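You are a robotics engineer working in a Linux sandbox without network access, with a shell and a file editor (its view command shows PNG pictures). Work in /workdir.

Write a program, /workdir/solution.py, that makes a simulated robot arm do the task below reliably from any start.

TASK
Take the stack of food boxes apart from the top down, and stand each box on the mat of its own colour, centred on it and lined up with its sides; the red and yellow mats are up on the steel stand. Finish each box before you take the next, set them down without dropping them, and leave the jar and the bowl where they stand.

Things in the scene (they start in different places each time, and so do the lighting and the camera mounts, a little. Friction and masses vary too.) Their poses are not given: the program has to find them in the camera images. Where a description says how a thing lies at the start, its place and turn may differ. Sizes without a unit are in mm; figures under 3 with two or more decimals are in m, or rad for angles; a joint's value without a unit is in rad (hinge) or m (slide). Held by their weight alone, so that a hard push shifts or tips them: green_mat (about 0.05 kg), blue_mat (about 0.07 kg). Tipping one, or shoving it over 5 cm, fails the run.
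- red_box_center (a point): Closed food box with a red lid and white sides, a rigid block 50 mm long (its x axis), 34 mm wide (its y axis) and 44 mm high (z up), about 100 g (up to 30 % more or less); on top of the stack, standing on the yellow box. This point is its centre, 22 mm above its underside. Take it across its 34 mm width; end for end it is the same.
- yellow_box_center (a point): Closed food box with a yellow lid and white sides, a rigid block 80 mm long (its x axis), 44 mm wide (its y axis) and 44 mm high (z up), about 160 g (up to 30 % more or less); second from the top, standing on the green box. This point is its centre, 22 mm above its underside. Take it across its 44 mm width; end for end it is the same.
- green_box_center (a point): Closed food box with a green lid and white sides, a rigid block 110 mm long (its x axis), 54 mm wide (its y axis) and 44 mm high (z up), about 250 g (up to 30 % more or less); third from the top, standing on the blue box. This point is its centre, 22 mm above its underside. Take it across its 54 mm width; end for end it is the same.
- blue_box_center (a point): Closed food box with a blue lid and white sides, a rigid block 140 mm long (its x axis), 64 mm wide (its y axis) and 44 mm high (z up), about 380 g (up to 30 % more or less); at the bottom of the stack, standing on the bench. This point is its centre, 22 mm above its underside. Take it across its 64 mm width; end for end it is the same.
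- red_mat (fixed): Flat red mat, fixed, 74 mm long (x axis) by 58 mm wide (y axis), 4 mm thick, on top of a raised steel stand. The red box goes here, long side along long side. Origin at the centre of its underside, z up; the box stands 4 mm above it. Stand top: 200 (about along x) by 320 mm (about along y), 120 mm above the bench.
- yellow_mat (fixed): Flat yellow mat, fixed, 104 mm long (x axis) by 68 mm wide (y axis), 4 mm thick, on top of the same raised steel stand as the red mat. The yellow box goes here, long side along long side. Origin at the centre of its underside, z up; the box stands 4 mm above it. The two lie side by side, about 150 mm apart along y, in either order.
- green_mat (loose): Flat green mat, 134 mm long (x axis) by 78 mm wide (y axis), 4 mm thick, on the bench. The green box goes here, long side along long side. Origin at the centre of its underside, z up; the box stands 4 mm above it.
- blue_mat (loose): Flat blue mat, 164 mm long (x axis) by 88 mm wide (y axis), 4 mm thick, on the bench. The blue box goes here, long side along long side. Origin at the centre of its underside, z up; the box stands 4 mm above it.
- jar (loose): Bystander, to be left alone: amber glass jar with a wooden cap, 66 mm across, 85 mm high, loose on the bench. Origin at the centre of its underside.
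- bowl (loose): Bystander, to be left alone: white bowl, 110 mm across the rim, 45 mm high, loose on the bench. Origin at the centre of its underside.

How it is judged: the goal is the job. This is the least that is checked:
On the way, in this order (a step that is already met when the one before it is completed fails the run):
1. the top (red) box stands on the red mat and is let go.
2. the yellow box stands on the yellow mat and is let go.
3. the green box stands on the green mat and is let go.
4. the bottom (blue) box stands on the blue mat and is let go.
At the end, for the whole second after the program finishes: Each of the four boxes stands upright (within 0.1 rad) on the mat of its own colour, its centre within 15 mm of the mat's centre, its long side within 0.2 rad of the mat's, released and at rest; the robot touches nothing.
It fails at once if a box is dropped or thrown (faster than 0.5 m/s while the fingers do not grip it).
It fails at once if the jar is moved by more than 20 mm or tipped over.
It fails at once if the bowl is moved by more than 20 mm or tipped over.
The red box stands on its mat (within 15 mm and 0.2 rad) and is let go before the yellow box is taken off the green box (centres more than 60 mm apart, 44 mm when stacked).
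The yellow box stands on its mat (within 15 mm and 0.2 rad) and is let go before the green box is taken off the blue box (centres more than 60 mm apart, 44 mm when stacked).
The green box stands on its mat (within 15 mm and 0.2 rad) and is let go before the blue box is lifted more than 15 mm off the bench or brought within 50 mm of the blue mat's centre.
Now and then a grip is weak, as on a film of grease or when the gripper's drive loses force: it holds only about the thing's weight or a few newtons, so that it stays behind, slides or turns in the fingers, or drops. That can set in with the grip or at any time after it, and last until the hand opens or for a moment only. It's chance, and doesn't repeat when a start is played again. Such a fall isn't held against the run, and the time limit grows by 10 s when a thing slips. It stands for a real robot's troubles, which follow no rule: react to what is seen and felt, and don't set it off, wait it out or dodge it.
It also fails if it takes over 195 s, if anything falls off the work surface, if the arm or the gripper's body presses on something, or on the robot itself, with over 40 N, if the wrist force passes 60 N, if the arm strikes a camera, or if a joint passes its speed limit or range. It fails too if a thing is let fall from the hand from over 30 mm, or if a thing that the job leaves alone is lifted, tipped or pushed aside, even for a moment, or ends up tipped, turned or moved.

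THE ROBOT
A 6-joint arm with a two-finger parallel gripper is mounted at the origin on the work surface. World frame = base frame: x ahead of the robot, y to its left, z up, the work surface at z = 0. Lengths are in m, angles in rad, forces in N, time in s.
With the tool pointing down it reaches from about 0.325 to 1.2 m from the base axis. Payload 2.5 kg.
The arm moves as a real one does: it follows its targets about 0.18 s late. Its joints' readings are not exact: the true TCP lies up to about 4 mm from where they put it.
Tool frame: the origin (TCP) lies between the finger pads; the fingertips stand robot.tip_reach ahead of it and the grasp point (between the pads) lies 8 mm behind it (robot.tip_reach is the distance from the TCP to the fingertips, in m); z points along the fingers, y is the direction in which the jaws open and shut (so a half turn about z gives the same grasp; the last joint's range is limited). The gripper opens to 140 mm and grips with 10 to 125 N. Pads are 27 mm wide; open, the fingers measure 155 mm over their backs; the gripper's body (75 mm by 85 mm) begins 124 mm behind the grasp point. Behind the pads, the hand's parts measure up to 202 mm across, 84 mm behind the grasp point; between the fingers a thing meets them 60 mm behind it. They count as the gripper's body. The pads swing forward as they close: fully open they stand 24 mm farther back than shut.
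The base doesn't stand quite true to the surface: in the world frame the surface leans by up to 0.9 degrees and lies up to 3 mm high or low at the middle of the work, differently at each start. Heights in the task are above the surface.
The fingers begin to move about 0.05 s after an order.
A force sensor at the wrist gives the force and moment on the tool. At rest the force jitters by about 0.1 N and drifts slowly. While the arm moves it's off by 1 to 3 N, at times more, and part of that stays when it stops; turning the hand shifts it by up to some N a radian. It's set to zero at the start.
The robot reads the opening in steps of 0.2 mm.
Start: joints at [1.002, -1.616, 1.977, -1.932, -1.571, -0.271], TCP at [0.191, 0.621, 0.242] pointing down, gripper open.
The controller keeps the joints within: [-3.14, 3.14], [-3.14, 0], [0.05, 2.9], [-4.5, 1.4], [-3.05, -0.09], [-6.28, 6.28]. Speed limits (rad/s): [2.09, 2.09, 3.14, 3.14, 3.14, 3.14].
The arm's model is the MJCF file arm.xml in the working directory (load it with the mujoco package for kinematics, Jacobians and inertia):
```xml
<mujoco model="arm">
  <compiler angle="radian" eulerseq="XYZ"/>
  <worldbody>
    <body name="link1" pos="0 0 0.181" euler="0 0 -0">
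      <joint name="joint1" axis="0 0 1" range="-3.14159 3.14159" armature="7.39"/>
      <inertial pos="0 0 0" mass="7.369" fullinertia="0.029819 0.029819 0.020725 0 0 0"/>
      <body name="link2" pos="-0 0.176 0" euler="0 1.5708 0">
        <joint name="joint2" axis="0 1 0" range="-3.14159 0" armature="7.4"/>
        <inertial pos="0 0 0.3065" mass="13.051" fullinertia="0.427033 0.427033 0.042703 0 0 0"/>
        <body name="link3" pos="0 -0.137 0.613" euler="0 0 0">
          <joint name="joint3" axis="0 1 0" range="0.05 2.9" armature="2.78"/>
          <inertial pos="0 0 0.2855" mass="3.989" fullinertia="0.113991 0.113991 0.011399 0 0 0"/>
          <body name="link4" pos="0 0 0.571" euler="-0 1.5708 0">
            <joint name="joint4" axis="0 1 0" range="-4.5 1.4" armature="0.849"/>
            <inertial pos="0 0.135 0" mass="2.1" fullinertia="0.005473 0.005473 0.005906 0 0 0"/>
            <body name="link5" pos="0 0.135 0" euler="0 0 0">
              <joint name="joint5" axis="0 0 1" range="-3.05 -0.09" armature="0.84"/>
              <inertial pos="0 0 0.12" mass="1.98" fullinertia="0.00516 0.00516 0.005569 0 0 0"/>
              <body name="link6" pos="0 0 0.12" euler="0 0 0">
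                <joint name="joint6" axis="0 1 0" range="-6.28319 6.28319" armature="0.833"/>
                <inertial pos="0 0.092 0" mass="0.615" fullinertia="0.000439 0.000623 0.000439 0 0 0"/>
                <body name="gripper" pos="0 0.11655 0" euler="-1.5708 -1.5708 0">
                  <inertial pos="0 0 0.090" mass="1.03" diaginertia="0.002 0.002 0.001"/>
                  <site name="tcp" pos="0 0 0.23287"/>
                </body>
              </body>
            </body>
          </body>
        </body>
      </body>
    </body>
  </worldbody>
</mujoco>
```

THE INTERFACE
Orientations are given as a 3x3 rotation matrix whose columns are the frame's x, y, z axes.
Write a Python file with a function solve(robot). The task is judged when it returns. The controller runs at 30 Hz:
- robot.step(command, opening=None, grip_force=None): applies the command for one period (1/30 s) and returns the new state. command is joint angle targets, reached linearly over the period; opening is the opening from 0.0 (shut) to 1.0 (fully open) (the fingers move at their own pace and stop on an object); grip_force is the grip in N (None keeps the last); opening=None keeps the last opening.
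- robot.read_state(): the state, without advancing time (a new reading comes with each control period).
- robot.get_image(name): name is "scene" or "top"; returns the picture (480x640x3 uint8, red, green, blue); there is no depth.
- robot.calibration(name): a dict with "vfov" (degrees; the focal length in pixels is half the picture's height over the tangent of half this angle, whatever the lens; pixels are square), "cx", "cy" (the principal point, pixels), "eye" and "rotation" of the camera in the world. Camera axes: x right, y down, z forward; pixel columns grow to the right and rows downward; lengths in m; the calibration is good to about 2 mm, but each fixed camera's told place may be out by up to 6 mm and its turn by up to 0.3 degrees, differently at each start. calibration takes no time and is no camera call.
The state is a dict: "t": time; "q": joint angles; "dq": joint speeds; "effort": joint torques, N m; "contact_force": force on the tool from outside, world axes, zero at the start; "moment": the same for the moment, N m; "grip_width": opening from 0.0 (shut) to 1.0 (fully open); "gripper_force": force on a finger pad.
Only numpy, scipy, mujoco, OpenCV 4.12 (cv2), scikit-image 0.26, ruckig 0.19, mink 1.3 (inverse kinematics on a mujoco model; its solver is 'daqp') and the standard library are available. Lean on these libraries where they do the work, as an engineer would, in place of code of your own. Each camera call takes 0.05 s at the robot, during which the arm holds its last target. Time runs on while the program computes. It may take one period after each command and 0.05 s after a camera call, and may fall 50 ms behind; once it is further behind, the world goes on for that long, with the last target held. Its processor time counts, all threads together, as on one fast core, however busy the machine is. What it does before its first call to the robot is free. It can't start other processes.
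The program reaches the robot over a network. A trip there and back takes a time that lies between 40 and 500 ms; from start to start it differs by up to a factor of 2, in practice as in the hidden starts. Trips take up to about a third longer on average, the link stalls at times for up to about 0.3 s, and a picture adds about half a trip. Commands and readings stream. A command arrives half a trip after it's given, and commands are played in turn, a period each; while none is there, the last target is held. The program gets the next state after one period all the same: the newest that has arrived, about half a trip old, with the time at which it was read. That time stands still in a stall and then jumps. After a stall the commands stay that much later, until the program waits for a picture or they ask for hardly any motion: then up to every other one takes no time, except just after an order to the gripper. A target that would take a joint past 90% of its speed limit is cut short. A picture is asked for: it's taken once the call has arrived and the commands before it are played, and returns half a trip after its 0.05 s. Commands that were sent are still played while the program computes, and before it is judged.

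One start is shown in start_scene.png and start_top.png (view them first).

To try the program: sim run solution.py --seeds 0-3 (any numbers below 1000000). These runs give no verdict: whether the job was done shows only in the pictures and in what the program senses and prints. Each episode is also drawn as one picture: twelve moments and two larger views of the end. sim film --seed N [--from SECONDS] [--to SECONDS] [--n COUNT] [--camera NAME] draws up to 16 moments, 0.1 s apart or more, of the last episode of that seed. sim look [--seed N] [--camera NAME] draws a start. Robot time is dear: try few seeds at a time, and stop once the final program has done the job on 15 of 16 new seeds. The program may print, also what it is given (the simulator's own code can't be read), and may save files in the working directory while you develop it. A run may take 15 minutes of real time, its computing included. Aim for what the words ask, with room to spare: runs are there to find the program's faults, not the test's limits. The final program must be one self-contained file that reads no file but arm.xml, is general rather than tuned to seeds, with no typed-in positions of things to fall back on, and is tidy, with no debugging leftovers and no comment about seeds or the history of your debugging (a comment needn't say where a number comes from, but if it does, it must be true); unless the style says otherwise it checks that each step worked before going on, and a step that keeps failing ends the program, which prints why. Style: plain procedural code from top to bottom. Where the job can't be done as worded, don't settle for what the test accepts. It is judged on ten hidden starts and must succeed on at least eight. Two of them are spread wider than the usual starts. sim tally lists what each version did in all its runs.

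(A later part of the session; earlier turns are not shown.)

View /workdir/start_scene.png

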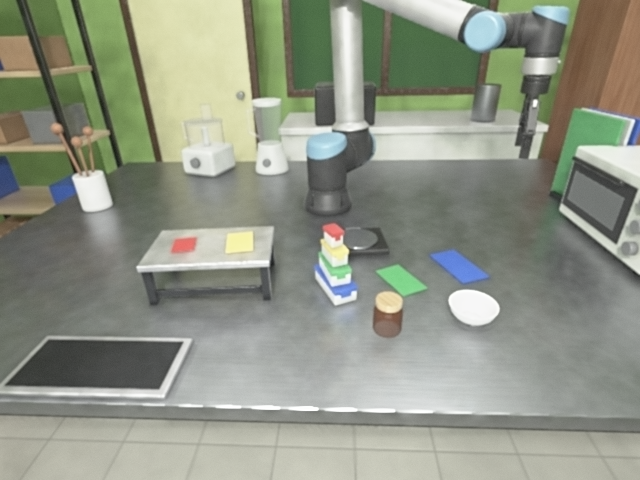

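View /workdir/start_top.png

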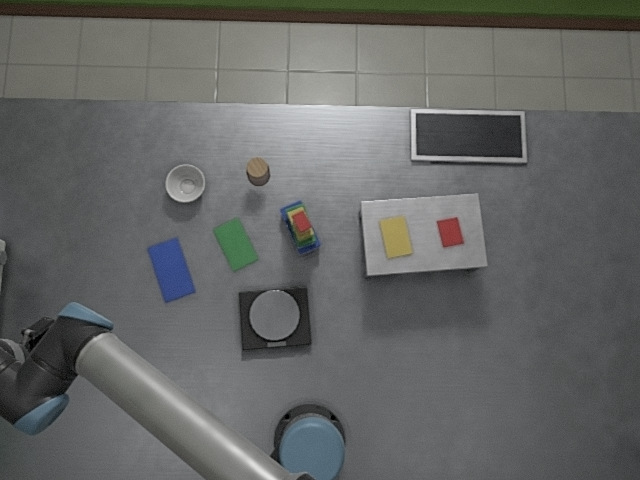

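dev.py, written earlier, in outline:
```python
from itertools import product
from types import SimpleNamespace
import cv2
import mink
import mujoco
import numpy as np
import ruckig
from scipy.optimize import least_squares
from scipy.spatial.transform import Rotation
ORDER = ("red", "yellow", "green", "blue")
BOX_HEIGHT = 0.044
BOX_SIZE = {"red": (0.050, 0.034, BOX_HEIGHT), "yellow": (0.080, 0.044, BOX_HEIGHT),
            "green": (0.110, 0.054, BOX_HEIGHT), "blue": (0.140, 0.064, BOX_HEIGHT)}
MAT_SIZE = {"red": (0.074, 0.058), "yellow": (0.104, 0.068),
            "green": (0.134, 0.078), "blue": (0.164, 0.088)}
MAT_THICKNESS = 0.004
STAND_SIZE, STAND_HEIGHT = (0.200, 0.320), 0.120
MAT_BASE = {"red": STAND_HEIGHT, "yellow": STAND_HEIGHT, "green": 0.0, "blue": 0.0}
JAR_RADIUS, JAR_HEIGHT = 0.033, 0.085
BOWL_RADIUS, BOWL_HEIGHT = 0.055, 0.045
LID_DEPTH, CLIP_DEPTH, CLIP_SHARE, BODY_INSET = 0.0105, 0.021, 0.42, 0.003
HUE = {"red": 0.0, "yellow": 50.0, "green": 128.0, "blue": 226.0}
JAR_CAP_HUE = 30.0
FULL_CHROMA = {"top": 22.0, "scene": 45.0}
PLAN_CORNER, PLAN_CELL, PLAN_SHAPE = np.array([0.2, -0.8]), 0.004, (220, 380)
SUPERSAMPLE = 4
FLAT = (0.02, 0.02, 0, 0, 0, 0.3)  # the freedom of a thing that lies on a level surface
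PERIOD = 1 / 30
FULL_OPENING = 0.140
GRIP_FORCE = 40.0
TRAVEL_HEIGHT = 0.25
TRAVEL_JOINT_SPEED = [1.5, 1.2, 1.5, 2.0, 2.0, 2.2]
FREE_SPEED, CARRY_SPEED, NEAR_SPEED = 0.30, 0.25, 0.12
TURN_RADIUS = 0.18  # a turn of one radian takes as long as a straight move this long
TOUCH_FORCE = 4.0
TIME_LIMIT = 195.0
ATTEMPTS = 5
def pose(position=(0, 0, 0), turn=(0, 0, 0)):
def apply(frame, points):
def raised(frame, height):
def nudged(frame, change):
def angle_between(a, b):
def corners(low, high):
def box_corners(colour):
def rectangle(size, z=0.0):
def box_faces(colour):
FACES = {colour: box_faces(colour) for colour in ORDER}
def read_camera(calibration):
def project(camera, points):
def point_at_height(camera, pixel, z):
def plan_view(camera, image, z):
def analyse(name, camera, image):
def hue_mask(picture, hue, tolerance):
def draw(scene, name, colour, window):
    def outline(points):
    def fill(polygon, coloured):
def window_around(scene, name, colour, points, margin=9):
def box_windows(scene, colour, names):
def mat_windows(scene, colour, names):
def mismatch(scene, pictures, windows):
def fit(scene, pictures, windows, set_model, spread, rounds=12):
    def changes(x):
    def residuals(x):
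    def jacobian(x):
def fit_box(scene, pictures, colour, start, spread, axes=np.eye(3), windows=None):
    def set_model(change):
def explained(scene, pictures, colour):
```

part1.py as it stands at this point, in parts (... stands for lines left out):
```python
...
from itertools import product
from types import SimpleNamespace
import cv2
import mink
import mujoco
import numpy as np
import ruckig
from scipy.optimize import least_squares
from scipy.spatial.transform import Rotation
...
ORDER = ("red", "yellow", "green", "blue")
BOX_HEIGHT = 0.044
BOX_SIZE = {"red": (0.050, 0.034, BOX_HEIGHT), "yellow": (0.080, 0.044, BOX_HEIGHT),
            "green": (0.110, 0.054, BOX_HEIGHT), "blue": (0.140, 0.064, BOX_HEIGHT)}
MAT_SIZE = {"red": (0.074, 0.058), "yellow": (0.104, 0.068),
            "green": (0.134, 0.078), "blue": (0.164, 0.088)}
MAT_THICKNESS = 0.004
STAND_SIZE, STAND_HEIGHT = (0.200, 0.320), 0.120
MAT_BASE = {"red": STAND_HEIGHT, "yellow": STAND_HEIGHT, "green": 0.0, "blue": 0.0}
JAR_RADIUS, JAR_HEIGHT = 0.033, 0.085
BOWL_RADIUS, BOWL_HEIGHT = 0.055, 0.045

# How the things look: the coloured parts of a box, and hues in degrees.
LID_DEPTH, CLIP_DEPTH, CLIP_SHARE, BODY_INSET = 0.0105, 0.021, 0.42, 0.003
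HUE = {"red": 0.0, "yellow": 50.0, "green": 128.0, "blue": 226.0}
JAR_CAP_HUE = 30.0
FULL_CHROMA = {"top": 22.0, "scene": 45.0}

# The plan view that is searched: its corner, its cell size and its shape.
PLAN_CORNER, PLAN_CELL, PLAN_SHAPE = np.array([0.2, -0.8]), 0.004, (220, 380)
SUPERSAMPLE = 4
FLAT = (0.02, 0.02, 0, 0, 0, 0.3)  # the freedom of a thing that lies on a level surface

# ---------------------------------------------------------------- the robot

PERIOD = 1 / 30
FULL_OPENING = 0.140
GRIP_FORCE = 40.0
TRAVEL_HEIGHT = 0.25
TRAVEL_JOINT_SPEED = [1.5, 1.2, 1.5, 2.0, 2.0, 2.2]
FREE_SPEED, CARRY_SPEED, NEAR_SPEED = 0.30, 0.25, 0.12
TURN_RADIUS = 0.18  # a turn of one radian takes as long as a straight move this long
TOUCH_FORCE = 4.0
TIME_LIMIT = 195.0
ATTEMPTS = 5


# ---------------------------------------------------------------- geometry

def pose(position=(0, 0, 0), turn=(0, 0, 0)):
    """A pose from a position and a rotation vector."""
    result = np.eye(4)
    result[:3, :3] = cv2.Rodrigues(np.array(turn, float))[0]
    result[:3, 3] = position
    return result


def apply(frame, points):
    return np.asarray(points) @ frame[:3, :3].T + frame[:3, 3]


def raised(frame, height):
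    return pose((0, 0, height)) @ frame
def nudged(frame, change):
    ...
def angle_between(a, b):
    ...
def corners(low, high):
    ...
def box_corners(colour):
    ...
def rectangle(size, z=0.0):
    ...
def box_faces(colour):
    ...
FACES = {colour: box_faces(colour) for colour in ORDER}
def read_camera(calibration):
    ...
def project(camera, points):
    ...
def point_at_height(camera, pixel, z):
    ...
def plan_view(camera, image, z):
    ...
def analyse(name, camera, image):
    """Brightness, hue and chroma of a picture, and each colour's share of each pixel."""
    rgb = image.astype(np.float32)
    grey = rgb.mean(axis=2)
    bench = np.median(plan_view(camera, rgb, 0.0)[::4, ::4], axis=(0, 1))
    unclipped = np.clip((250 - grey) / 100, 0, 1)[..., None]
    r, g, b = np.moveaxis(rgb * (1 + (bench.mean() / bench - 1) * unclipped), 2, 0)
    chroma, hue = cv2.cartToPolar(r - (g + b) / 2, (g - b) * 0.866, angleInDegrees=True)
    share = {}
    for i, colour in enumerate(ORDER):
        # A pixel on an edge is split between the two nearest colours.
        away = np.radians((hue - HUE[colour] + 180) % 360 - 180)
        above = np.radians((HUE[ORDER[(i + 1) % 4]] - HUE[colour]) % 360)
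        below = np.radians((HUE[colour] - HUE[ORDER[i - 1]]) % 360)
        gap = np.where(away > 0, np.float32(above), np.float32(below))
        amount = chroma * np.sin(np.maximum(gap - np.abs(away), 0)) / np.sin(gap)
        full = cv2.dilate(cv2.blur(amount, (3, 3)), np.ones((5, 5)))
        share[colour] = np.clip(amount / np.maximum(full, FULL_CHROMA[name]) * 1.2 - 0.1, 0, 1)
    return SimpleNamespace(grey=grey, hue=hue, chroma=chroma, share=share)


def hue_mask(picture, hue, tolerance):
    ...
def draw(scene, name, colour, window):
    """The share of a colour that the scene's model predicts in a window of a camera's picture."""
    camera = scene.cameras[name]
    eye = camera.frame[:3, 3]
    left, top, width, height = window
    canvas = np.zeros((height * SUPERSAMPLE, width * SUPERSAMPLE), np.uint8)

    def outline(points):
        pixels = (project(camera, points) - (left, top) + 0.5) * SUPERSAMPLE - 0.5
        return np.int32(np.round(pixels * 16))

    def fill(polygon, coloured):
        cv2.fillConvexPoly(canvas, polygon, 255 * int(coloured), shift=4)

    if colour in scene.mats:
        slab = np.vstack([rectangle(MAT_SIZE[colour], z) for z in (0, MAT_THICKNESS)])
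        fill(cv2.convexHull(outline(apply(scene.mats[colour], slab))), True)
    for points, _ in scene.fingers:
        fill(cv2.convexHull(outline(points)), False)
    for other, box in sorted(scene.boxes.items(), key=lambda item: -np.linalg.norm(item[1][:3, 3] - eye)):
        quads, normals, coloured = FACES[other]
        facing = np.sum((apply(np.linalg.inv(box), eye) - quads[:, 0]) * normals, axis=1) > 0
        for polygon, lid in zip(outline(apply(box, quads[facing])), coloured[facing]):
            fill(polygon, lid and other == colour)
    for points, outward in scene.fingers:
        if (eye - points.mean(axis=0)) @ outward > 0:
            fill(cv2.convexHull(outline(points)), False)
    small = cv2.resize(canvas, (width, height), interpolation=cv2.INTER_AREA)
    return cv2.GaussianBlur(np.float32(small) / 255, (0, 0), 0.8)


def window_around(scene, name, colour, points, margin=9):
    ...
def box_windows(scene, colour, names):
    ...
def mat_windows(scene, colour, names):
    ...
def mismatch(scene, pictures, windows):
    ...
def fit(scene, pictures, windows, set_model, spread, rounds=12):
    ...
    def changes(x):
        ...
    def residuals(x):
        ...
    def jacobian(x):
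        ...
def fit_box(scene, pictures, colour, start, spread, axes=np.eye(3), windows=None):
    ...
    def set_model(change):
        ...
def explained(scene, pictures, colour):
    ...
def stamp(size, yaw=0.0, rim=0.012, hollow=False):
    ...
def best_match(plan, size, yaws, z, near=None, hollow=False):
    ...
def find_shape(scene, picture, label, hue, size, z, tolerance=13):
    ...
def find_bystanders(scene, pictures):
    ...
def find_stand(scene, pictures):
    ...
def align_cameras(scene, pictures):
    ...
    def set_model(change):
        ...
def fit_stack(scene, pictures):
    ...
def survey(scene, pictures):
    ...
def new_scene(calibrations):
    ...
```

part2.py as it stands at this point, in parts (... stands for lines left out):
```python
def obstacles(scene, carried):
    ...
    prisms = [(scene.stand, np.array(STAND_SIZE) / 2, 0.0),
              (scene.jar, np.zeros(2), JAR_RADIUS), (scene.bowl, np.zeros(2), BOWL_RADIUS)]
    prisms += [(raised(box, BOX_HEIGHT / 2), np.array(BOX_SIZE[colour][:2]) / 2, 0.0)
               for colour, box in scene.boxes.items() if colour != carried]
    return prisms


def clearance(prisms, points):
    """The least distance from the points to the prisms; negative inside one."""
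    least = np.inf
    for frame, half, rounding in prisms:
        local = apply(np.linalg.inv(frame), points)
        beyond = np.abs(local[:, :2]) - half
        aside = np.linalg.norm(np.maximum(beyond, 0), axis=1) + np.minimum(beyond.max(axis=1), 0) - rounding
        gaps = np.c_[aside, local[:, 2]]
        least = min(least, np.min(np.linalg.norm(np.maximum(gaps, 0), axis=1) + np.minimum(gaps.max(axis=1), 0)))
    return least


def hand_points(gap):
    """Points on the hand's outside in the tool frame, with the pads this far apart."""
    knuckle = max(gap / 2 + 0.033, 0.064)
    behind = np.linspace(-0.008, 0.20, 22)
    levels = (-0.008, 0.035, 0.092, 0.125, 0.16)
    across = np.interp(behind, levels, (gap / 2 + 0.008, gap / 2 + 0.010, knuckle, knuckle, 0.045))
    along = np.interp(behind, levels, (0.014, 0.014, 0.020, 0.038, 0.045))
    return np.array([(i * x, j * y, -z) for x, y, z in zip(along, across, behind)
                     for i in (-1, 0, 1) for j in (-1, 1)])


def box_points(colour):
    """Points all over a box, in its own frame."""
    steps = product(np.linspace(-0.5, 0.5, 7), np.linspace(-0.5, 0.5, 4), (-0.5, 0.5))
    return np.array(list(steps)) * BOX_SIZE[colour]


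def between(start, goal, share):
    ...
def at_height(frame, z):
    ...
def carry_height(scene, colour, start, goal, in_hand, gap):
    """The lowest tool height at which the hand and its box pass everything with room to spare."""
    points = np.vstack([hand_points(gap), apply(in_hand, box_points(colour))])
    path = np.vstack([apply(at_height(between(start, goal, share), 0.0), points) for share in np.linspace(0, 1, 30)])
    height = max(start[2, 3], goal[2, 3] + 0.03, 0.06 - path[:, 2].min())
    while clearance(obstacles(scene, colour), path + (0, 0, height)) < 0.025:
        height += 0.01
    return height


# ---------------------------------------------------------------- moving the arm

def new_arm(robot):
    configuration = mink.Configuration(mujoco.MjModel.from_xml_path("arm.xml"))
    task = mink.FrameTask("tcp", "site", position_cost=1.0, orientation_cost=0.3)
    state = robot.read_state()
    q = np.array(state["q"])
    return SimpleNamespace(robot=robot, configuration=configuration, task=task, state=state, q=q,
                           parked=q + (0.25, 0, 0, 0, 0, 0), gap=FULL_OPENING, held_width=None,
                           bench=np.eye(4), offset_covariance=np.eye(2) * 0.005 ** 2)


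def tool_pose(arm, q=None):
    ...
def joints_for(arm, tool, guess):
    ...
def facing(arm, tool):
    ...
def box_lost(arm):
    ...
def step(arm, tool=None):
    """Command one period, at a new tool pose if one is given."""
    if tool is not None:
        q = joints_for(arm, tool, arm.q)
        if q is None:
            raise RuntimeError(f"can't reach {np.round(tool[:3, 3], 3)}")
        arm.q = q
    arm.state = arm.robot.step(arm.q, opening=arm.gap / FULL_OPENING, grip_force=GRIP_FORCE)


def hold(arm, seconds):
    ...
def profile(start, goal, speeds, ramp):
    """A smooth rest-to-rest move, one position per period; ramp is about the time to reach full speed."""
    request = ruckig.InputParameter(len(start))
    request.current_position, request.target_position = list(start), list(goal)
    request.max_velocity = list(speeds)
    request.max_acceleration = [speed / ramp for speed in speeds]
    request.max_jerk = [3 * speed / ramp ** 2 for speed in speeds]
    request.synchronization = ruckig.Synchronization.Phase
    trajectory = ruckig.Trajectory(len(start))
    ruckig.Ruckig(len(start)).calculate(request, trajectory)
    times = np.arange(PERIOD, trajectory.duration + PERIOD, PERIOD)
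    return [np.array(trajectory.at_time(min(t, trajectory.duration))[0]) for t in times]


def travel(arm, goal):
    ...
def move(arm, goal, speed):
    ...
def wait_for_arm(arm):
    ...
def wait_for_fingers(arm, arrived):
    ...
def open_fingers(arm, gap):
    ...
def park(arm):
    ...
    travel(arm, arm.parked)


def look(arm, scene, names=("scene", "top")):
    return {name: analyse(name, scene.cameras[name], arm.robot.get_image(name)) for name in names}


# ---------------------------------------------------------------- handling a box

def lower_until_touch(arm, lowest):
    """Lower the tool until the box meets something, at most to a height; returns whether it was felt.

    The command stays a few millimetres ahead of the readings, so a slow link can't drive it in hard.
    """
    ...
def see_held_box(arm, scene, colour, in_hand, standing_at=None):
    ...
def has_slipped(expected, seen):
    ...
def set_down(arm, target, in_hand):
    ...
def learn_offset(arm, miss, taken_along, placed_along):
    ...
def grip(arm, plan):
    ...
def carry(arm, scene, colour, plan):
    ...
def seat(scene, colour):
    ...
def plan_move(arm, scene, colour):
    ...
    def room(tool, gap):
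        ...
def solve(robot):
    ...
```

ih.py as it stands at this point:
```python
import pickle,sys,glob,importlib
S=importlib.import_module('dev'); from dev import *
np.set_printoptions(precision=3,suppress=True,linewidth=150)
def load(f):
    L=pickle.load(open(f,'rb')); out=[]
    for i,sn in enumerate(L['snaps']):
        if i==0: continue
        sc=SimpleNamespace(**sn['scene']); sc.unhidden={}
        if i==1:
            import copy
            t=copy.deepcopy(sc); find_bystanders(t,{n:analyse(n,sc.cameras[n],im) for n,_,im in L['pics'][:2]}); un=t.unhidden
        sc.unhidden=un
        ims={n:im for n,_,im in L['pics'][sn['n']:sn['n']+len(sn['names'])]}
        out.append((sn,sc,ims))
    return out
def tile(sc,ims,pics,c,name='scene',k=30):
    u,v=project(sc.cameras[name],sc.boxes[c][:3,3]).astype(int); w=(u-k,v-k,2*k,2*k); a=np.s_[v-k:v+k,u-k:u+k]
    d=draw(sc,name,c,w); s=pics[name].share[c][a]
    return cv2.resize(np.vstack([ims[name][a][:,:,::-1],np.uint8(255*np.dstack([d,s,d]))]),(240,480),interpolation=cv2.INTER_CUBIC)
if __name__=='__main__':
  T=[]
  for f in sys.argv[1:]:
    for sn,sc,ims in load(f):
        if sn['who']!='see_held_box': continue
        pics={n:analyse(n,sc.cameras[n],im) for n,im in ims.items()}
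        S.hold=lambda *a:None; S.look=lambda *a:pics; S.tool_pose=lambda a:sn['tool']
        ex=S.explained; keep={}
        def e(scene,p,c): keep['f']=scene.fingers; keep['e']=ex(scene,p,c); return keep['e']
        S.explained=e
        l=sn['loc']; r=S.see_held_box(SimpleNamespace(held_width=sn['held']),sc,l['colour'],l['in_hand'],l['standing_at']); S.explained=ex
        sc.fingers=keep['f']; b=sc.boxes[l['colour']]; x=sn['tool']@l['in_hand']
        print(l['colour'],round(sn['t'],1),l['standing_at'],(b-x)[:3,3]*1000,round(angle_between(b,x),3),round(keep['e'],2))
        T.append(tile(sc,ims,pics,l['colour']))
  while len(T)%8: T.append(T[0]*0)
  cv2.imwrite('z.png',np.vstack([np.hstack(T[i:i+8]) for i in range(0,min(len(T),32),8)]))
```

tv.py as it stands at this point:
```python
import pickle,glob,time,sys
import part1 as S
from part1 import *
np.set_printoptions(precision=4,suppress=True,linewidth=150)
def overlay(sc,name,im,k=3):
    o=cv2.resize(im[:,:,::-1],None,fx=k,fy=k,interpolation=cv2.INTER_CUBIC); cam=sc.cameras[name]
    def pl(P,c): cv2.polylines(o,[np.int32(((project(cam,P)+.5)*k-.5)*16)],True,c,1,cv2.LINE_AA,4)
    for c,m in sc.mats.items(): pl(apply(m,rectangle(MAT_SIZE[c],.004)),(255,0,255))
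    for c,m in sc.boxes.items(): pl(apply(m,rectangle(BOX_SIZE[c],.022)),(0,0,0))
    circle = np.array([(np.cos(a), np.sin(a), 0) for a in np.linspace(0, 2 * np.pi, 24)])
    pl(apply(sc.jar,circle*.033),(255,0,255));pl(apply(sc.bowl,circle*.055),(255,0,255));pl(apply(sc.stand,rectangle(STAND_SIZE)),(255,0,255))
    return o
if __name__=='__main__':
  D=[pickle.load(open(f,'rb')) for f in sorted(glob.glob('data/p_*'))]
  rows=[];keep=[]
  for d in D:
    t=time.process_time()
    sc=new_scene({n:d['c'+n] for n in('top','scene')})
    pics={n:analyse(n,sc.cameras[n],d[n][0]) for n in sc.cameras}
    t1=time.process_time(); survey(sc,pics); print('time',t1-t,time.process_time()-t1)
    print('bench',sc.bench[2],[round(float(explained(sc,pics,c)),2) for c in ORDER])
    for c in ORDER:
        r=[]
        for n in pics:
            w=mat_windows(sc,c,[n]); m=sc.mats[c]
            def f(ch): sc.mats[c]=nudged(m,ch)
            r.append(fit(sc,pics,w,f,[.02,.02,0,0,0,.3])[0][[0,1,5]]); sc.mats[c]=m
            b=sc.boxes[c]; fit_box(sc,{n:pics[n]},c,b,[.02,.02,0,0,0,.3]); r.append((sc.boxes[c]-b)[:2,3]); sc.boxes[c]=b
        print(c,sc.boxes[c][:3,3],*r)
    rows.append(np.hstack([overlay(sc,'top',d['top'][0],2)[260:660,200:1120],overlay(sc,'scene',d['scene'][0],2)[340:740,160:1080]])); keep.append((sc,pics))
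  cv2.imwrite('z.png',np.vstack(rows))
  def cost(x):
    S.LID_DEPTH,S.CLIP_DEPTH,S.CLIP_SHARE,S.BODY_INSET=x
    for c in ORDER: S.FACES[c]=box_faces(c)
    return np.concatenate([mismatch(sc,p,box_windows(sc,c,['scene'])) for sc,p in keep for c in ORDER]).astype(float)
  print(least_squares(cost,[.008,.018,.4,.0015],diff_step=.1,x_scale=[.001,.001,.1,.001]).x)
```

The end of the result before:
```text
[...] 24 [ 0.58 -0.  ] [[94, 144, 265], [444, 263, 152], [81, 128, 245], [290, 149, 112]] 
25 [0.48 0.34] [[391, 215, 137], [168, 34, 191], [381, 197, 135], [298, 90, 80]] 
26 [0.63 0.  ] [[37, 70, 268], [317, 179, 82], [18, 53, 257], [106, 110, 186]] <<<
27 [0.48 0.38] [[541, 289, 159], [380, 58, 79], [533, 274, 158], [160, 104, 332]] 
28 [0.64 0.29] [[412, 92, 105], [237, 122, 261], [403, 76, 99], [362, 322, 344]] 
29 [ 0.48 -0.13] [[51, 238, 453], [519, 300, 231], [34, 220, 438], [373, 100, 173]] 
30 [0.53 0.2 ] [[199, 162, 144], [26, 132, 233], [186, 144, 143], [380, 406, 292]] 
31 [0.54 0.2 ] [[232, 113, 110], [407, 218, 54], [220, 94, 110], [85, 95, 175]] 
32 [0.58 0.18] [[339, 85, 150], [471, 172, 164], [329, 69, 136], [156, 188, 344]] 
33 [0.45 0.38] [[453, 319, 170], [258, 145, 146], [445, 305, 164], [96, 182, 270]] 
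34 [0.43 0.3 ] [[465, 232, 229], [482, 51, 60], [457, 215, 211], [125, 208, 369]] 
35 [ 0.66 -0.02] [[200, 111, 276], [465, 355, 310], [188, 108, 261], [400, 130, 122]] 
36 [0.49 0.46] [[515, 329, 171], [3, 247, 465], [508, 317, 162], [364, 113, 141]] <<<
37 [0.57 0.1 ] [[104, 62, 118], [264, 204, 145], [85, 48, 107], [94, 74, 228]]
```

```bash
cd /workdir; python3 - <<'E'
s=open('part1.py').read()
s=s.replace("* 1.2 - 0.1","* 1.5 - 0.3").replace("(0, 0), 0.8)","(0, 0), 1.1)")
s=s.replace("        full = cv2.dilate","""        sheen = cv2.morphologyEx(cv2.blur(amount, (3, 3)), cv2.MORPH_OPEN, np.ones((31, 31)))
        amount -= np.minimum(sheen, MOST_SHEEN[name])
        full = cv2.dilate""")
s=s.replace('''FULL_CHROMA = {"top": 22.0, "scene": 45.0}
''','''FULL_CHROMA = {"top": 22.0, "scene": 45.0}  # the least chroma that counts as a whole pixel of colour
MOST_SHEEN = {"top": 0.0, "scene": 22.0}  # the most chroma that the bench and the stand mirror
''')
a=s.index("PERIOD = "); b=s.index("\n\n# ---------------------------------------------------------------- geometry")
s=s[:a]+'''PERIOD = 1 / 30
FULL_OPENING = 0.140
GRIP_FORCE = 40.0
LANDING_GRIP = 15.0  # light, so that a box that lands early yields in the fingers
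TOUCH_FORCE = 2.5
TOUCH_LEAD = 0.0015  # how far the command may run ahead of the readings when feeling for a surface
TRAVEL_HEIGHT = 0.25
TRAVEL_JOINT_SPEED = (1.4, 1.2, 1.5, 2.0, 2.0, 2.2)
FREE_SPEED, CARRY_SPEED, NEAR_SPEED = 0.30, 0.22, 0.10
TURN_RADIUS = 0.18  # a turn of one radian takes as long as a straight move this long

# ---------------------------------------------------------------- the job

WANTED_ROOM = 0.014
WELL_PLACED = (0.006, 0.07)  # distance and angle from the mat's centre and sides
GOOD_ENOUGH = (0.010, 0.12)  # the same, once a box has been put straight or time is short
HURRY_AFTER = 140.0
ATTEMPTS = 6
'''+s[b:]
open('part1.py','w').write(s)

s=open('part2.py').read()
def cut(a,b): return s[s.index(a):s.index(b)]
room=cut("def clearance(","def hand_points")
pts=cut("def box_points","# ---------------------------------------------------------------- moving")
armm=cut("# ---------------------------------------------------------------- moving","# ---------------------------------------------------------------- handling")
armm=armm.replace("3 * speed / ramp ** 2","np.pi * speed / ramp ** 2").replace("grip_force=GRIP_FORCE","grip_force=arm.grip").replace("gap=FULL_OPENING, held_width=None,","gap=FULL_OPENING, grip=GRIP_FORCE, held_width=None,")
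pts=pts.replace("clearance(obstacles(scene, colour), path","clearance(prisms, path").replace("    height = max(start","    prisms = obstacles(scene, colour)\n    height = max(start")
open('part2.py','w').write('''

# ---------------------------------------------------------------- finding a box again

def seat(scene, colour):
    """The pose of a box that stands squarely on its mat."""
    return raised(scene.mats[colour], MAT_THICKNESS + BOX_HEIGHT / 2)


def half_height(colour, box):
    return np.abs(box[2, :3]) @ BOX_SIZE[colour] / 2


def support_height(scene, colour, point):
    """The height of whatever a box would rest on at this place."""
    tops = [(scene.stand, STAND_SIZE)]
    tops += [(raised(mat, MAT_THICKNESS), MAT_SIZE[other]) for other, mat in scene.mats.items()]
    tops += [(raised(box, BOX_HEIGHT / 2), BOX_SIZE[other][:2]) for other, box in scene.boxes.items()
             if other != colour]
    return max([0.0] + [top[2, 3] for top, size in tops
                        if np.all(np.abs(apply(np.linalg.inv(top), point)[:2]) < np.array(size) / 2)])


def rested(scene, colour, box):
    return at_height(box, support_height(scene, colour, box[:3, 3]) + half_height(colour, box))


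def stray_patches(scene, name, surplus):
    """The centres of the two largest patches over the bench where a picture and the model differ."""
    _, _, stats, centres = cv2.connectedComponentsWithStats(np.uint8(cv2.blur(np.abs(surplus), (3, 3)) > 0.4))
    patches = []
    for area, centre in zip(stats[1:, cv2.CC_STAT_AREA], centres[1:]):
        cell = (point_at_height(scene.cameras[name], centre, 0.1)[:2] - PLAN_CORNER) / PLAN_CELL
        if area >= 8 and np.all((cell > 0) & (cell < PLAN_SHAPE)):
            patches.append((area, tuple(centre)))
    return [np.array(centre) for _, centre in sorted(patches, reverse=True)[:2]]


def search_box(scene, pictures, colour):
    """Look for a box anywhere and lying on any face, and leave the best fit in the model."""
    del scene.boxes[colour]
    bare = {name: mismatch(scene, pictures, [(name, colour, (0, 0, 640, 480))]).reshape(480, 640)
            for name in pictures}

    def gain(box):
        scene.boxes[colour] = box
        windows = box_windows(scene, colour, pictures)
        before = sum(np.sum(bare[name][top:top + height, left:left + width] ** 2)
                     for name, _, (left, top, width, height) in windows)
        return before - np.sum(mismatch(scene, pictures, windows) ** 2)

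    def settle(box):
        fit_box(scene, pictures, colour, box, FLAT)
        fit_box(scene, pictures, colour, rested(scene, colour, scene.boxes[colour]), FLAT)
        return scene.boxes[colour]

    rays = [(scene.cameras[name], pixel) for name in pictures for pixel in stray_patches(scene, name, bare[name])]
    levels = [0.0, STAND_HEIGHT] + [box[2, 3] + BOX_HEIGHT / 2 for box in scene.boxes.values()]
    fits = []
    for roll, pitch, turns in ((0, 0, 8), (np.pi, 0, 8), (np.pi / 2, 0, 16), (0, np.pi / 2, 16)):
        guesses = []
        for yaw in np.arange(turns) * np.pi / 8:
            lying = pose(turn=(0, 0, yaw)) @ pose(turn=(roll, pitch, 0))
            lid = lying[:3, 2] * (BOX_HEIGHT - LID_DEPTH) / 2
            guesses.append(rested(scene, colour, pose(scene.mats[colour][:3, 3]) @ lying))
            for (camera, pixel), level in product(rays, levels):
                centre = point_at_height(camera, pixel, level + half_height(colour, lying) + lid[2]) - lid
                if abs(support_height(scene, colour, centre) - level) < 0.006:
                    guesses.append(rested(scene, colour, pose(centre) @ lying))
        fits += [settle(guess) for guess in sorted(guesses, key=gain)[-2:]]
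    level = max(fits, key=gain)
    fit_box(scene, pictures, colour, level, (0.02, 0.02, 0.02, 0.3, 0.3, 0.3))
    leaning = scene.boxes[colour]
    scene.boxes[colour] = leaning if gain(leaning) > 1.08 * gain(level) + 3 else level


def locate_box(scene, pictures, colour, trusted):
    """Update a box's pose from new pictures: near where it should be if that is trusted, else anywhere."""
    if trusted:
        fit_box(scene, pictures, colour, rested(scene, colour, scene.boxes[colour]), FLAT)
        if explained(scene, pictures, colour) > 0.7:
            return
    search_box(scene, pictures, colour)
    if explained(scene, pictures, colour) < 0.5:
        raise RuntimeError(f"can't find the {colour} box")


def locate_mat(scene, pictures, colour):
    """Follow a loose mat that may have been shifted."""
    start = scene.mats[colour]

    def set_model(change):
        scene.mats[colour] = nudged(start, change)

    if MAT_BASE[colour] == 0:
        fit(scene, pictures, mat_windows(scene, colour, pictures), set_model, FLAT)


def misplacement(scene, colour):
    """How far a box is from standing squarely on its mat: a distance and an angle."""
    box, goal = scene.boxes[colour], seat(scene, colour)
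    angle = min(angle_between(box, goal), angle_between(box, goal @ HALF_TURN))
    return np.array([np.linalg.norm((box - goal)[:3, 3]), angle])


# ---------------------------------------------------------------- room to move

def obstacles(scene, carried, above=0.0):
    """The things higher than a height, as upright prisms: frame at the top, half sizes, rounding."""
    prisms = [(scene.stand, np.array(STAND_SIZE) / 2, 0.0),
              (scene.jar, np.zeros(2), JAR_RADIUS), (scene.bowl, np.zeros(2), BOWL_RADIUS)]
    prisms += [(raised(box, BOX_HEIGHT / 2), np.array(BOX_SIZE[colour][:2]) / 2, 0.0)
               for colour, box in scene.boxes.items() if colour != carried]
    return [prism for prism in prisms if prism[0][2, 3] > above]


'''+room+'''def hand_points(gap):
    """Points on the hand's outside in the tool frame, with the pads this far apart."""
    pad, knuckle = gap / 2 + 0.008, max(gap / 2 + 0.032, 0.064)
    behind = np.append(np.arange(-0.008, 0.16, 0.008), np.arange(0.16, 0.36, 0.03))
    levels = (-0.008, 0.030, 0.075, 0.125, 0.16)
    across = np.interp(behind, levels, (pad, pad + 0.002, knuckle, knuckle, 0.045))
    along = np.interp(behind, levels, (0.014, 0.014, 0.020, 0.038, 0.045))
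    return np.array([(i * x, j * y, -z) for x, y, z in zip(along, across, behind)
                     for i, j in product((-1, 0, 1), repeat=2) if i or j])


'''+pts+armm+'''# ---------------------------------------------------------------- choosing a grasp

def grasp_frame(jaw, up, point):
    """The tool's pose in a box's frame, closing along jaw and reaching in from the direction up."""
    frame = pose(point)
    frame[:3, :3] = np.column_stack([np.cross(up, jaw), jaw, -up])
    return frame


def lying_poses(scene, colour, up):
    """The poses in which a box lies on its mat with one of its own axes up."""
    lying = pose(turn=Rotation.align_vectors([(0, 0, 1)], [up])[0].as_rotvec())
    centre = raised(scene.mats[colour], MAT_THICKNESS + half_height(colour, lying))
    turns = 2 if up[2] > 0 else 4
    return [centre @ pose(turn=(0, 0, 2 * np.pi * i / turns)) @ lying for i in range(turns)]


def options(scene, colour):
    """Ways to take a box, the plainest first: the grasp in the box's frame and the pose to put it in."""
    box, length = scene.boxes[colour], BOX_SIZE[colour][0]
    x, y, z = np.eye(3)
    up = max((x, -x, y, -y, z, -z), key=lambda axis: box[2, :3] @ axis)
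    if up[2] > 0:
        targets = sorted(lying_poses(scene, colour, z), key=lambda target: angle_between(target, box))
        variants = product((0, 0.15, -0.15), (0, 0.007), (0, 0.3, -0.3, 0.55, -0.55), (0, 1))
        for shift, rise, lean, flip in sorted(variants, key=lambda v: 4 * abs(v[0]) + 50 * v[1] + 2.5 * abs(v[2]) + v[3]):
            point = shift * length * x + (rise + 0.01 * abs(lean)) * z
            yield grasp_frame(y, np.cos(lean) * z + np.sin(lean) * x, point), targets[flip]
        return

    # A box that has toppled is rolled a quarter turn about the jaws, the hand leaning one way and then the other.
    def outward(target):
        return -target[:2, 2] @ target[:2, 3]

    for new_up, share in product((y, -y, x, -x) if up[2] < 0 else (z,), (0.5, 0.35, 0.65)):
        lean = np.cos(share * np.pi / 2) * up + np.sin(share * np.pi / 2) * new_up
        for target in sorted(lying_poses(scene, colour, new_up), key=outward):
            yield grasp_frame(np.cross(up, new_up), lean, 0.008 * (up + new_up)), target
    # Where there is no room for that, it is first moved to its mat as it lies.
    for jaw in (axis for axis in (y, z, x) if axis @ up == 0):
        for target in sorted(lying_poses(scene, colour, up), key=outward):
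            yield grasp_frame(jaw, up, 0.004 * up), target


def room_for(arm, scene, colour, box, tool, gaps):
    """The hand's clearance at a pose for each finger gap, or None if the arm can't work there."""
    q = joints_for(arm, tool, facing(arm, tool))
    if q is None:
        return None
    model, data = arm.configuration.model, arm.configuration.data
    wrist = np.array([data.body(name).xpos for name in ("link4", "link5", "link6")])
    within_range = np.all((q > model.jnt_range[:, 0] + 0.15) & (q < model.jnt_range[:, 1] - 0.15))
    if not within_range or np.hypot(*wrist[2, :2]) < 0.30:
        return None
    prisms = obstacles(scene, colour, box[2, 3] - half_height(colour, box) + 0.01)
    wrist_room = clearance(prisms, wrist) - 0.07
    return np.array([min(wrist_room, clearance(prisms, apply(tool, hand_points(gap)))) for gap in gaps])


def plan_move(arm, scene, colour):
    """The plainest way to take a box and put it down with room for the hand, or else the roomiest."""
    box = scene.boxes[colour]
    margins = np.array([0.022, 0.018, 0.015, 0.012, 0.009, 0.006])
    best = None
    for grasp, target in options(scene, colour):
        width = np.abs(grasp[:3, 1]) @ BOX_SIZE[colour]
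        natural = tool_pose(arm, facing(arm, box @ grasp))
        grasp = min((grasp, grasp @ HALF_TURN), key=lambda frame: angle_between(box @ frame, natural))
        gaps = np.minimum(width + 2 * margins, FULL_OPENING)
        at_pick = room_for(arm, scene, colour, box, box @ grasp, gaps)
        at_place = room_for(arm, scene, colour, target, target @ grasp, gaps)
        if at_pick is None or at_place is None:
            continue
        # The fingers need room on the inside too: less of it on letting go, as they are centred then.
        at_pick, at_place = np.minimum(at_pick, (gaps - width) / 2), np.minimum(at_place, (gaps - width) / 2 + 0.008)
        plan = SimpleNamespace(pick=box @ grasp, target=target, width=width, gap=gaps[at_pick.argmax()],
                               release_gap=gaps[np.minimum(at_place, 0.02).round(4)[::-1].argmax() * -1 - 1],
                               room=min(at_pick.max(), at_place.max()))
        if plan.room >= WANTED_ROOM:
            return plan
        if best is None or plan.room > best.room + 0.002:
            best = plan
    if best is None or best.room < 0.002:
        raise RuntimeError(f"no room for the hand to move the {colour} box")
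    return best


# ---------------------------------------------------------------- handling a box

def backed_off(tool, distance):
    return tool @ pose((0, 0, -distance))


def grip_is_weak(arm):
    return arm.state["gripper_force"] < 0.8 * GRIP_FORCE


def take(arm, plan):
    """Come down over the box and close the fingers; returns whether they hold its width."""
    arm.gap, arm.grip = plan.gap, GRIP_FORCE
    near = backed_off(plan.pick, 0.055)
    above = at_height(near, max(TRAVEL_HEIGHT, near[2, 3]))
    travel(arm, joints_for(arm, above, facing(arm, above)))
    move(arm, near, FREE_SPEED)
    hold(arm, 0.2)
    move(arm, plan.pick, NEAR_SPEED)
    hold(arm, 0.25)
    arm.gap = 0.0
    gap = wait_for_fingers(arm, lambda now: now < plan.gap - 0.004)
    if gap is None or abs(gap - plan.width) > 0.005:
        return False
    arm.held_width = gap
    return True


def see_held_box(arm, scene, colour, in_hand, standing_at=None):
    """Where the scene camera sees the held box, in the tool's frame, or None if it isn't seen.

    It may have slid or turned in the fingers, unless it is known to stand at a height.
    """
    hold(arm, 0.4)
    pictures = look(arm, scene, ("scene",))
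    tool = tool_pose(arm)
    axes, expected = tool[:3, :3], tool @ in_hand
    inner, outer = arm.held_width / 2, arm.held_width / 2 + 0.008
    pads = [apply(tool, corners((-0.0135, side * inner, -0.07), (0.0135, side * outer, 0.009))) for side in (-1, 1)]
    # Each try is a starting pose and the spread of: the box along, across and down the hand,
    # its turn about the jaws, and the fingers along the hand.
    if standing_at is None:
        tries = [(raised(expected, -slide), (0.002, 0.005, 0.02, 0, 0.005)) for slide in (0, 0.012, 0.024)]
        tries += [(nudged(raised(expected, -0.008), np.append((0, 0, 0), turn * axes[:, 1])),
                   (0.002, 0.005, 0.02, 0.3, 0.005)) for turn in (-0.35, 0.35)]
    else:
        tries = [(at_height(expected, standing_at), (0.01, 0.01, 0, 0, 0.005))]
    region = np.vstack([apply(start, box_corners(colour)) for start, _ in tries])
    windows = [window_around(scene, "scene", colour, region)]
    fits = []
    for start, spread in tries:
        def set_model(change):
            shift = axes @ (*change[:2], 0) * (1, 1, 0) - (0, 0, change[2])
            scene.boxes[colour] = nudged(start, np.append(shift, change[3] * axes[:, 1]))
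            scene.fingers = [(pad + axes @ (change[4], change[1], 0), side * axes[:, 1])
                             for pad, side in zip(pads, (-1, 1))]

        cost = fit(scene, pictures, windows, set_model, spread, rounds=8)[1]
        fits.append((cost * 1.1 + 2 if spread[3] else cost, scene.boxes[colour], scene.fingers))
    _, scene.boxes[colour], scene.fingers = min(fits, key=lambda entry: entry[0])
    seen = explained(scene, pictures, colour) > 0.55
    scene.fingers = []
    return np.linalg.inv(tool) @ scene.boxes[colour] if seen else None


def has_slipped(in_hand, seen):
    return (seen - in_hand)[2, 3] > 0.008 or angle_between(in_hand, seen) > 0.1


def lower_until_touch(arm, lowest):
    """Lower the tool until the box meets something, at most to a height; returns whether it was felt."""
    wait_for_arm(arm)
    tool = tool_pose(arm)
    forces = [arm.state["contact_force"][2]]
    for _ in range(450):
        height = tool_pose(arm, arm.state["q"])[2, 3]
        if box_lost(arm) or height < lowest + 0.0005:
            break
        if forces[-1] - np.median(forces) > TOUCH_FORCE:
            move(arm, at_height(tool, height + 0.0001), NEAR_SPEED)
            return True
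        tool = at_height(tool, max(tool[2, 3] - 0.006 * PERIOD, min(tool[2, 3], height - TOUCH_LEAD), lowest))
        step(arm, tool)
        forces.append(arm.state["contact_force"][2])
    return False


def set_down(arm, target, in_hand, doubt=0.0):
    """Bring the held box down to a pose on its support; returns whether the touch was felt."""
    tool = target @ np.linalg.inv(in_hand)
    start = raised(tool, 0.005 + doubt)
    if not move(arm, at_height(tool, max(tool_pose(arm)[2, 3], start[2, 3])), NEAR_SPEED):
        return False
    arm.grip = LANDING_GRIP
    return move(arm, start, NEAR_SPEED) and lower_until_touch(arm, tool[2, 3] - 0.007)


def learn_offset(arm, miss, taken_along, placed_along):
    """Shift the bench frame, by a Kalman update, to account for a held box that is seen off its place.

    The jaws centre a box across its width, but an error along its length at the pick stays in the hand.
    """
    effect = np.outer(placed_along[:2], taken_along[:2]) - np.eye(2)
    covariance = arm.offset_covariance
    gain = covariance @ effect.T @ np.linalg.inv(effect @ covariance @ effect.T + np.eye(2) * 0.002 ** 2)
    arm.bench = arm.bench @ pose((*(gain @ miss[:2]), 0))
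    arm.offset_covariance = (np.eye(2) - gain @ effect) @ covariance + np.eye(2) * 0.001 ** 2


def lift(arm, scene, colour, in_hand):
    """Raise the box a little and check the hold; if it is poor, put the box back and return False."""
    source, pick = scene.boxes[colour], tool_pose(arm)
    if grip_is_weak(arm) or not move(arm, raised(pick, 0.025), NEAR_SPEED):
        return False
    seen = see_held_box(arm, scene, colour, in_hand)
    step(arm)
    print(" lift", arm.state["t"], None if seen is None else ((seen - in_hand)[:3, 3] * 1000).round(1), None if seen is None else angle_between(seen, in_hand), arm.state["gripper_force"])  # DEV
    if box_lost(arm):
        return False
    if seen is not None and has_slipped(in_hand, seen):
        set_down(arm, source, seen, doubt=0.003)
        return False
    if grip_is_weak(arm):
        set_down(arm, source, in_hand)
        return False
    return True


def carry(arm, scene, colour, plan, in_hand):
    """Carry the box, as low as is safe, to just above its target; returns whether it is still held."""
    start, place = tool_pose(arm), plan.target @ np.linalg.inv(in_hand)
    height = carry_height(scene, colour, start, place, in_hand, plan.width)
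    route = (at_height(start, height), at_height(place, height), raised(place, 0.03))
    return all(move(arm, goal, CARRY_SPEED) for goal in route)


def land(arm, scene, colour, plan, in_hand):
    """Set the box down and see that it is centred before letting go; returns whether it was held well."""
    seen = see_held_box(arm, scene, colour, in_hand)
    print(" hover", arm.state["t"], None if seen is None else ((seen - in_hand)[:3, 3] * 1000).round(1), None if seen is None else angle_between(seen, in_hand), arm.state["gripper_force"])  # DEV
    if box_lost(arm):
        return False
    if seen is not None and has_slipped(in_hand, seen):
        set_down(arm, plan.target, seen, doubt=0.003)
        return False
    firm = not grip_is_weak(arm)
    held, doubt = in_hand.copy(), 0.006
    if seen is not None:
        held[1, 3], doubt = seen[1, 3], max(0.0, (seen - in_hand)[2, 3])
    for corrections in range(3):
        felt = set_down(arm, plan.target, held, doubt)
        if box_lost(arm) or not felt or not firm:
            return False
        tool = tool_pose(arm)
        seen = see_held_box(arm, scene, colour, held, standing_at=plan.target[2, 3])
        if seen is None:
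            break
        box = tool @ seen
        print(" down", arm.state["t"], "dz", ((tool @ in_hand - plan.target)[2, 3] * 1000).round(1), ((box - plan.target)[:3, 3] * 1000).round(1))  # DEV
        if corrections == 0:
            learn_offset(arm, (box - tool @ in_hand)[:3, 3], plan.pick[:3, 0], tool[:3, 0])
            print(" offset", ((arm.bench - scene.bench)[:3, 3] * 1000).round(1))  # DEV
        if np.linalg.norm((box - plan.target)[:2, 3]) < 0.004 or corrections == 2:
            break
        tool = tool_pose(arm)
        held, doubt, arm.grip = np.linalg.inv(tool) @ box, 0.0, GRIP_FORCE
        move(arm, raised(tool, 0.005), NEAR_SPEED)
    return True


def move_box(arm, scene, colour):
    """Make one attempt to move a box to its mat, then park; returns what went wrong, if anything."""
    plan = plan_move(arm, scene, colour)
    in_hand = np.linalg.inv(plan.pick) @ scene.boxes[colour]
    print(colour, "room", round(plan.room, 4), plan.gap, plan.release_gap, in_hand[:3, 3].round(3), in_hand[2, 2].round(2))  # DEV
    if not take(arm, plan):
        trouble, gap = "the fingers didn't close on it", plan.gap
    elif not lift(arm, scene, colour, in_hand):
        trouble, gap = "the grip was weak at the lift", plan.gap
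    elif not carry(arm, scene, colour, plan, in_hand):
        trouble, gap = "it fell on the way", plan.release_gap
    elif not land(arm, scene, colour, plan, in_hand):
        trouble, gap = "the grip was weak at the mat", plan.release_gap
    else:
        trouble, gap = None, plan.release_gap
    hold(arm, 0.2)
    open_fingers(arm, gap)
    move(arm, backed_off(tool_pose(arm), 0.05), NEAR_SPEED)
    park(arm)
    return trouble


# ---------------------------------------------------------------- the job

def finish_box(arm, scene, pictures, colour):
    """Move a box until it is seen to stand squarely on its mat; returns the latest pictures."""
    locate_box(scene, pictures, colour, trusted=True)
    clean_moves = 0
    for _ in range(ATTEMPTS):
        locate_mat(scene, pictures, colour)
        trouble = move_box(arm, scene, colour)
        if trouble:
            print(f"{colour} box: {trouble}")
        pictures = look(arm, scene)
        locate_box(scene, pictures, colour, trusted=not trouble)
        locate_mat(scene, pictures, colour)
        clean_moves += not trouble
        distance, angle = error = misplacement(scene, colour)
        print(f"{colour} box: {distance * 1000:.1f} mm and {angle:.2f} rad off its mat at {arm.state['t']:.0f} s")
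        print("  ", ((scene.boxes[colour] - seat(scene, colour))[:3, 3] * 1000).round(1), scene.boxes[colour][2, :3].round(2), explained(scene, pictures, colour))  # DEV
        if np.all(error < (GOOD_ENOUGH if clean_moves > 1 or arm.state["t"] > HURRY_AFTER else WELL_PLACED)):
            return pictures
    raise RuntimeError(f"the {colour} box isn't on its mat after {ATTEMPTS} attempts")


def solve(robot):
    arm = new_arm(robot)
    scene = new_scene({name: robot.calibration(name) for name in ("scene", "top")})
    try:
        travel(arm, arm.parked)
        hold(arm, 0.2)
        pictures = look(arm, scene)
        survey(scene, pictures)
        arm.bench = scene.bench
        for colour in ORDER:
            pictures = finish_box(arm, scene, pictures, colour)
        print("All four boxes stand on their mats.")
    except RuntimeError as reason:
        print(f"Stopped: {reason}")
''')
s=open('part1.py').read()
s=s.replace("def apply(frame","HALF_TURN = pose(turn=(0, 0, np.pi))\n\n\ndef apply(frame")
open('part1.py','w').write(s)
E
sed -i 's/gaps\[np.minimum(at_place, 0.02).round(4)\[::-1\].argmax() \* -1 - 1\]/gaps[at_place.argmax()]/; s/np.minimum(at_place, (gaps - width) \/ 2 + 0.008)/np.minimum(at_place, (gaps - width) \/ 2 + 0.008)/' part2.py
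cat part1.py part2.py rec.py > dev.py
python3 - <<'E'
s=open('ih.py').read()
s=s.replace("x=sn['tool']@l['in_hand']","x=sn['tool']@l['in_hand']")
open('ih.py','w').write(s)
E
python3 ih.py data/r_16326981675486.pkl data/r_16326909912305.pkl;  OMP_NUM_THREADS=1 sed -i 's/^import part1 as S/import dev as S/; s/^from part1/from dev/' tv.py; OMP_NUM_THREADS=1 python3 tv.py | tail -7
```

```text
red 7.9 None [ 1.176 -2.357 -1.258] 0.0 0.99
red 12.0 None [0.06  0.641 0.168] 0.0 0.98
red 15.6 0.146 [-2.589 -1.349  0.   ] 0.0 0.94
yellow 24.6 None [ 1.937 -2.995 -1.525] 0.0 1.0
yellow 28.4 None [-0.186  0.736  0.526] 0.0 1.07
yellow 32.3 0.146 [-3.649 -0.938  0.   ] 0.0 0.99
red 7.9 None [2.219 1.966 0.291] 0.0 1.0
time 0.08449422499999937 1.868337147
bench [-0.0023  0.0112  0.9999  0.0041] [0.94, 1.09, 0.91, 1.06]
red [0.5374 0.2479 0.154 ] [ 0.     -0.      0.0044] [-0.      0.0001] [ 0.0011  0.0005 -0.016 ] [ 0.0004 -0.0006]
yellow [0.5392 0.2468 0.11  ] [ 0.0001 -0.      0.0043] [-0.0001  0.    ] [ 0.0001  0.0011 -0.0484] [ 0.0006 -0.0006]
green [0.5409 0.2468 0.066 ] [ 0.0002 -0.0001 -0.0013] [ 0.0002 -0.0007] [ 0.001  -0.     -0.0015] [-0.0018  0.0032]
blue [0.5461 0.2497 0.022 ] [-0.      0.      0.0001] [ 0.0002 -0.0005] [ 0.     -0.0001  0.0009] [-0.0007  0.0011]
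[0.0108 0.0215 0.4182 0.0032]
```

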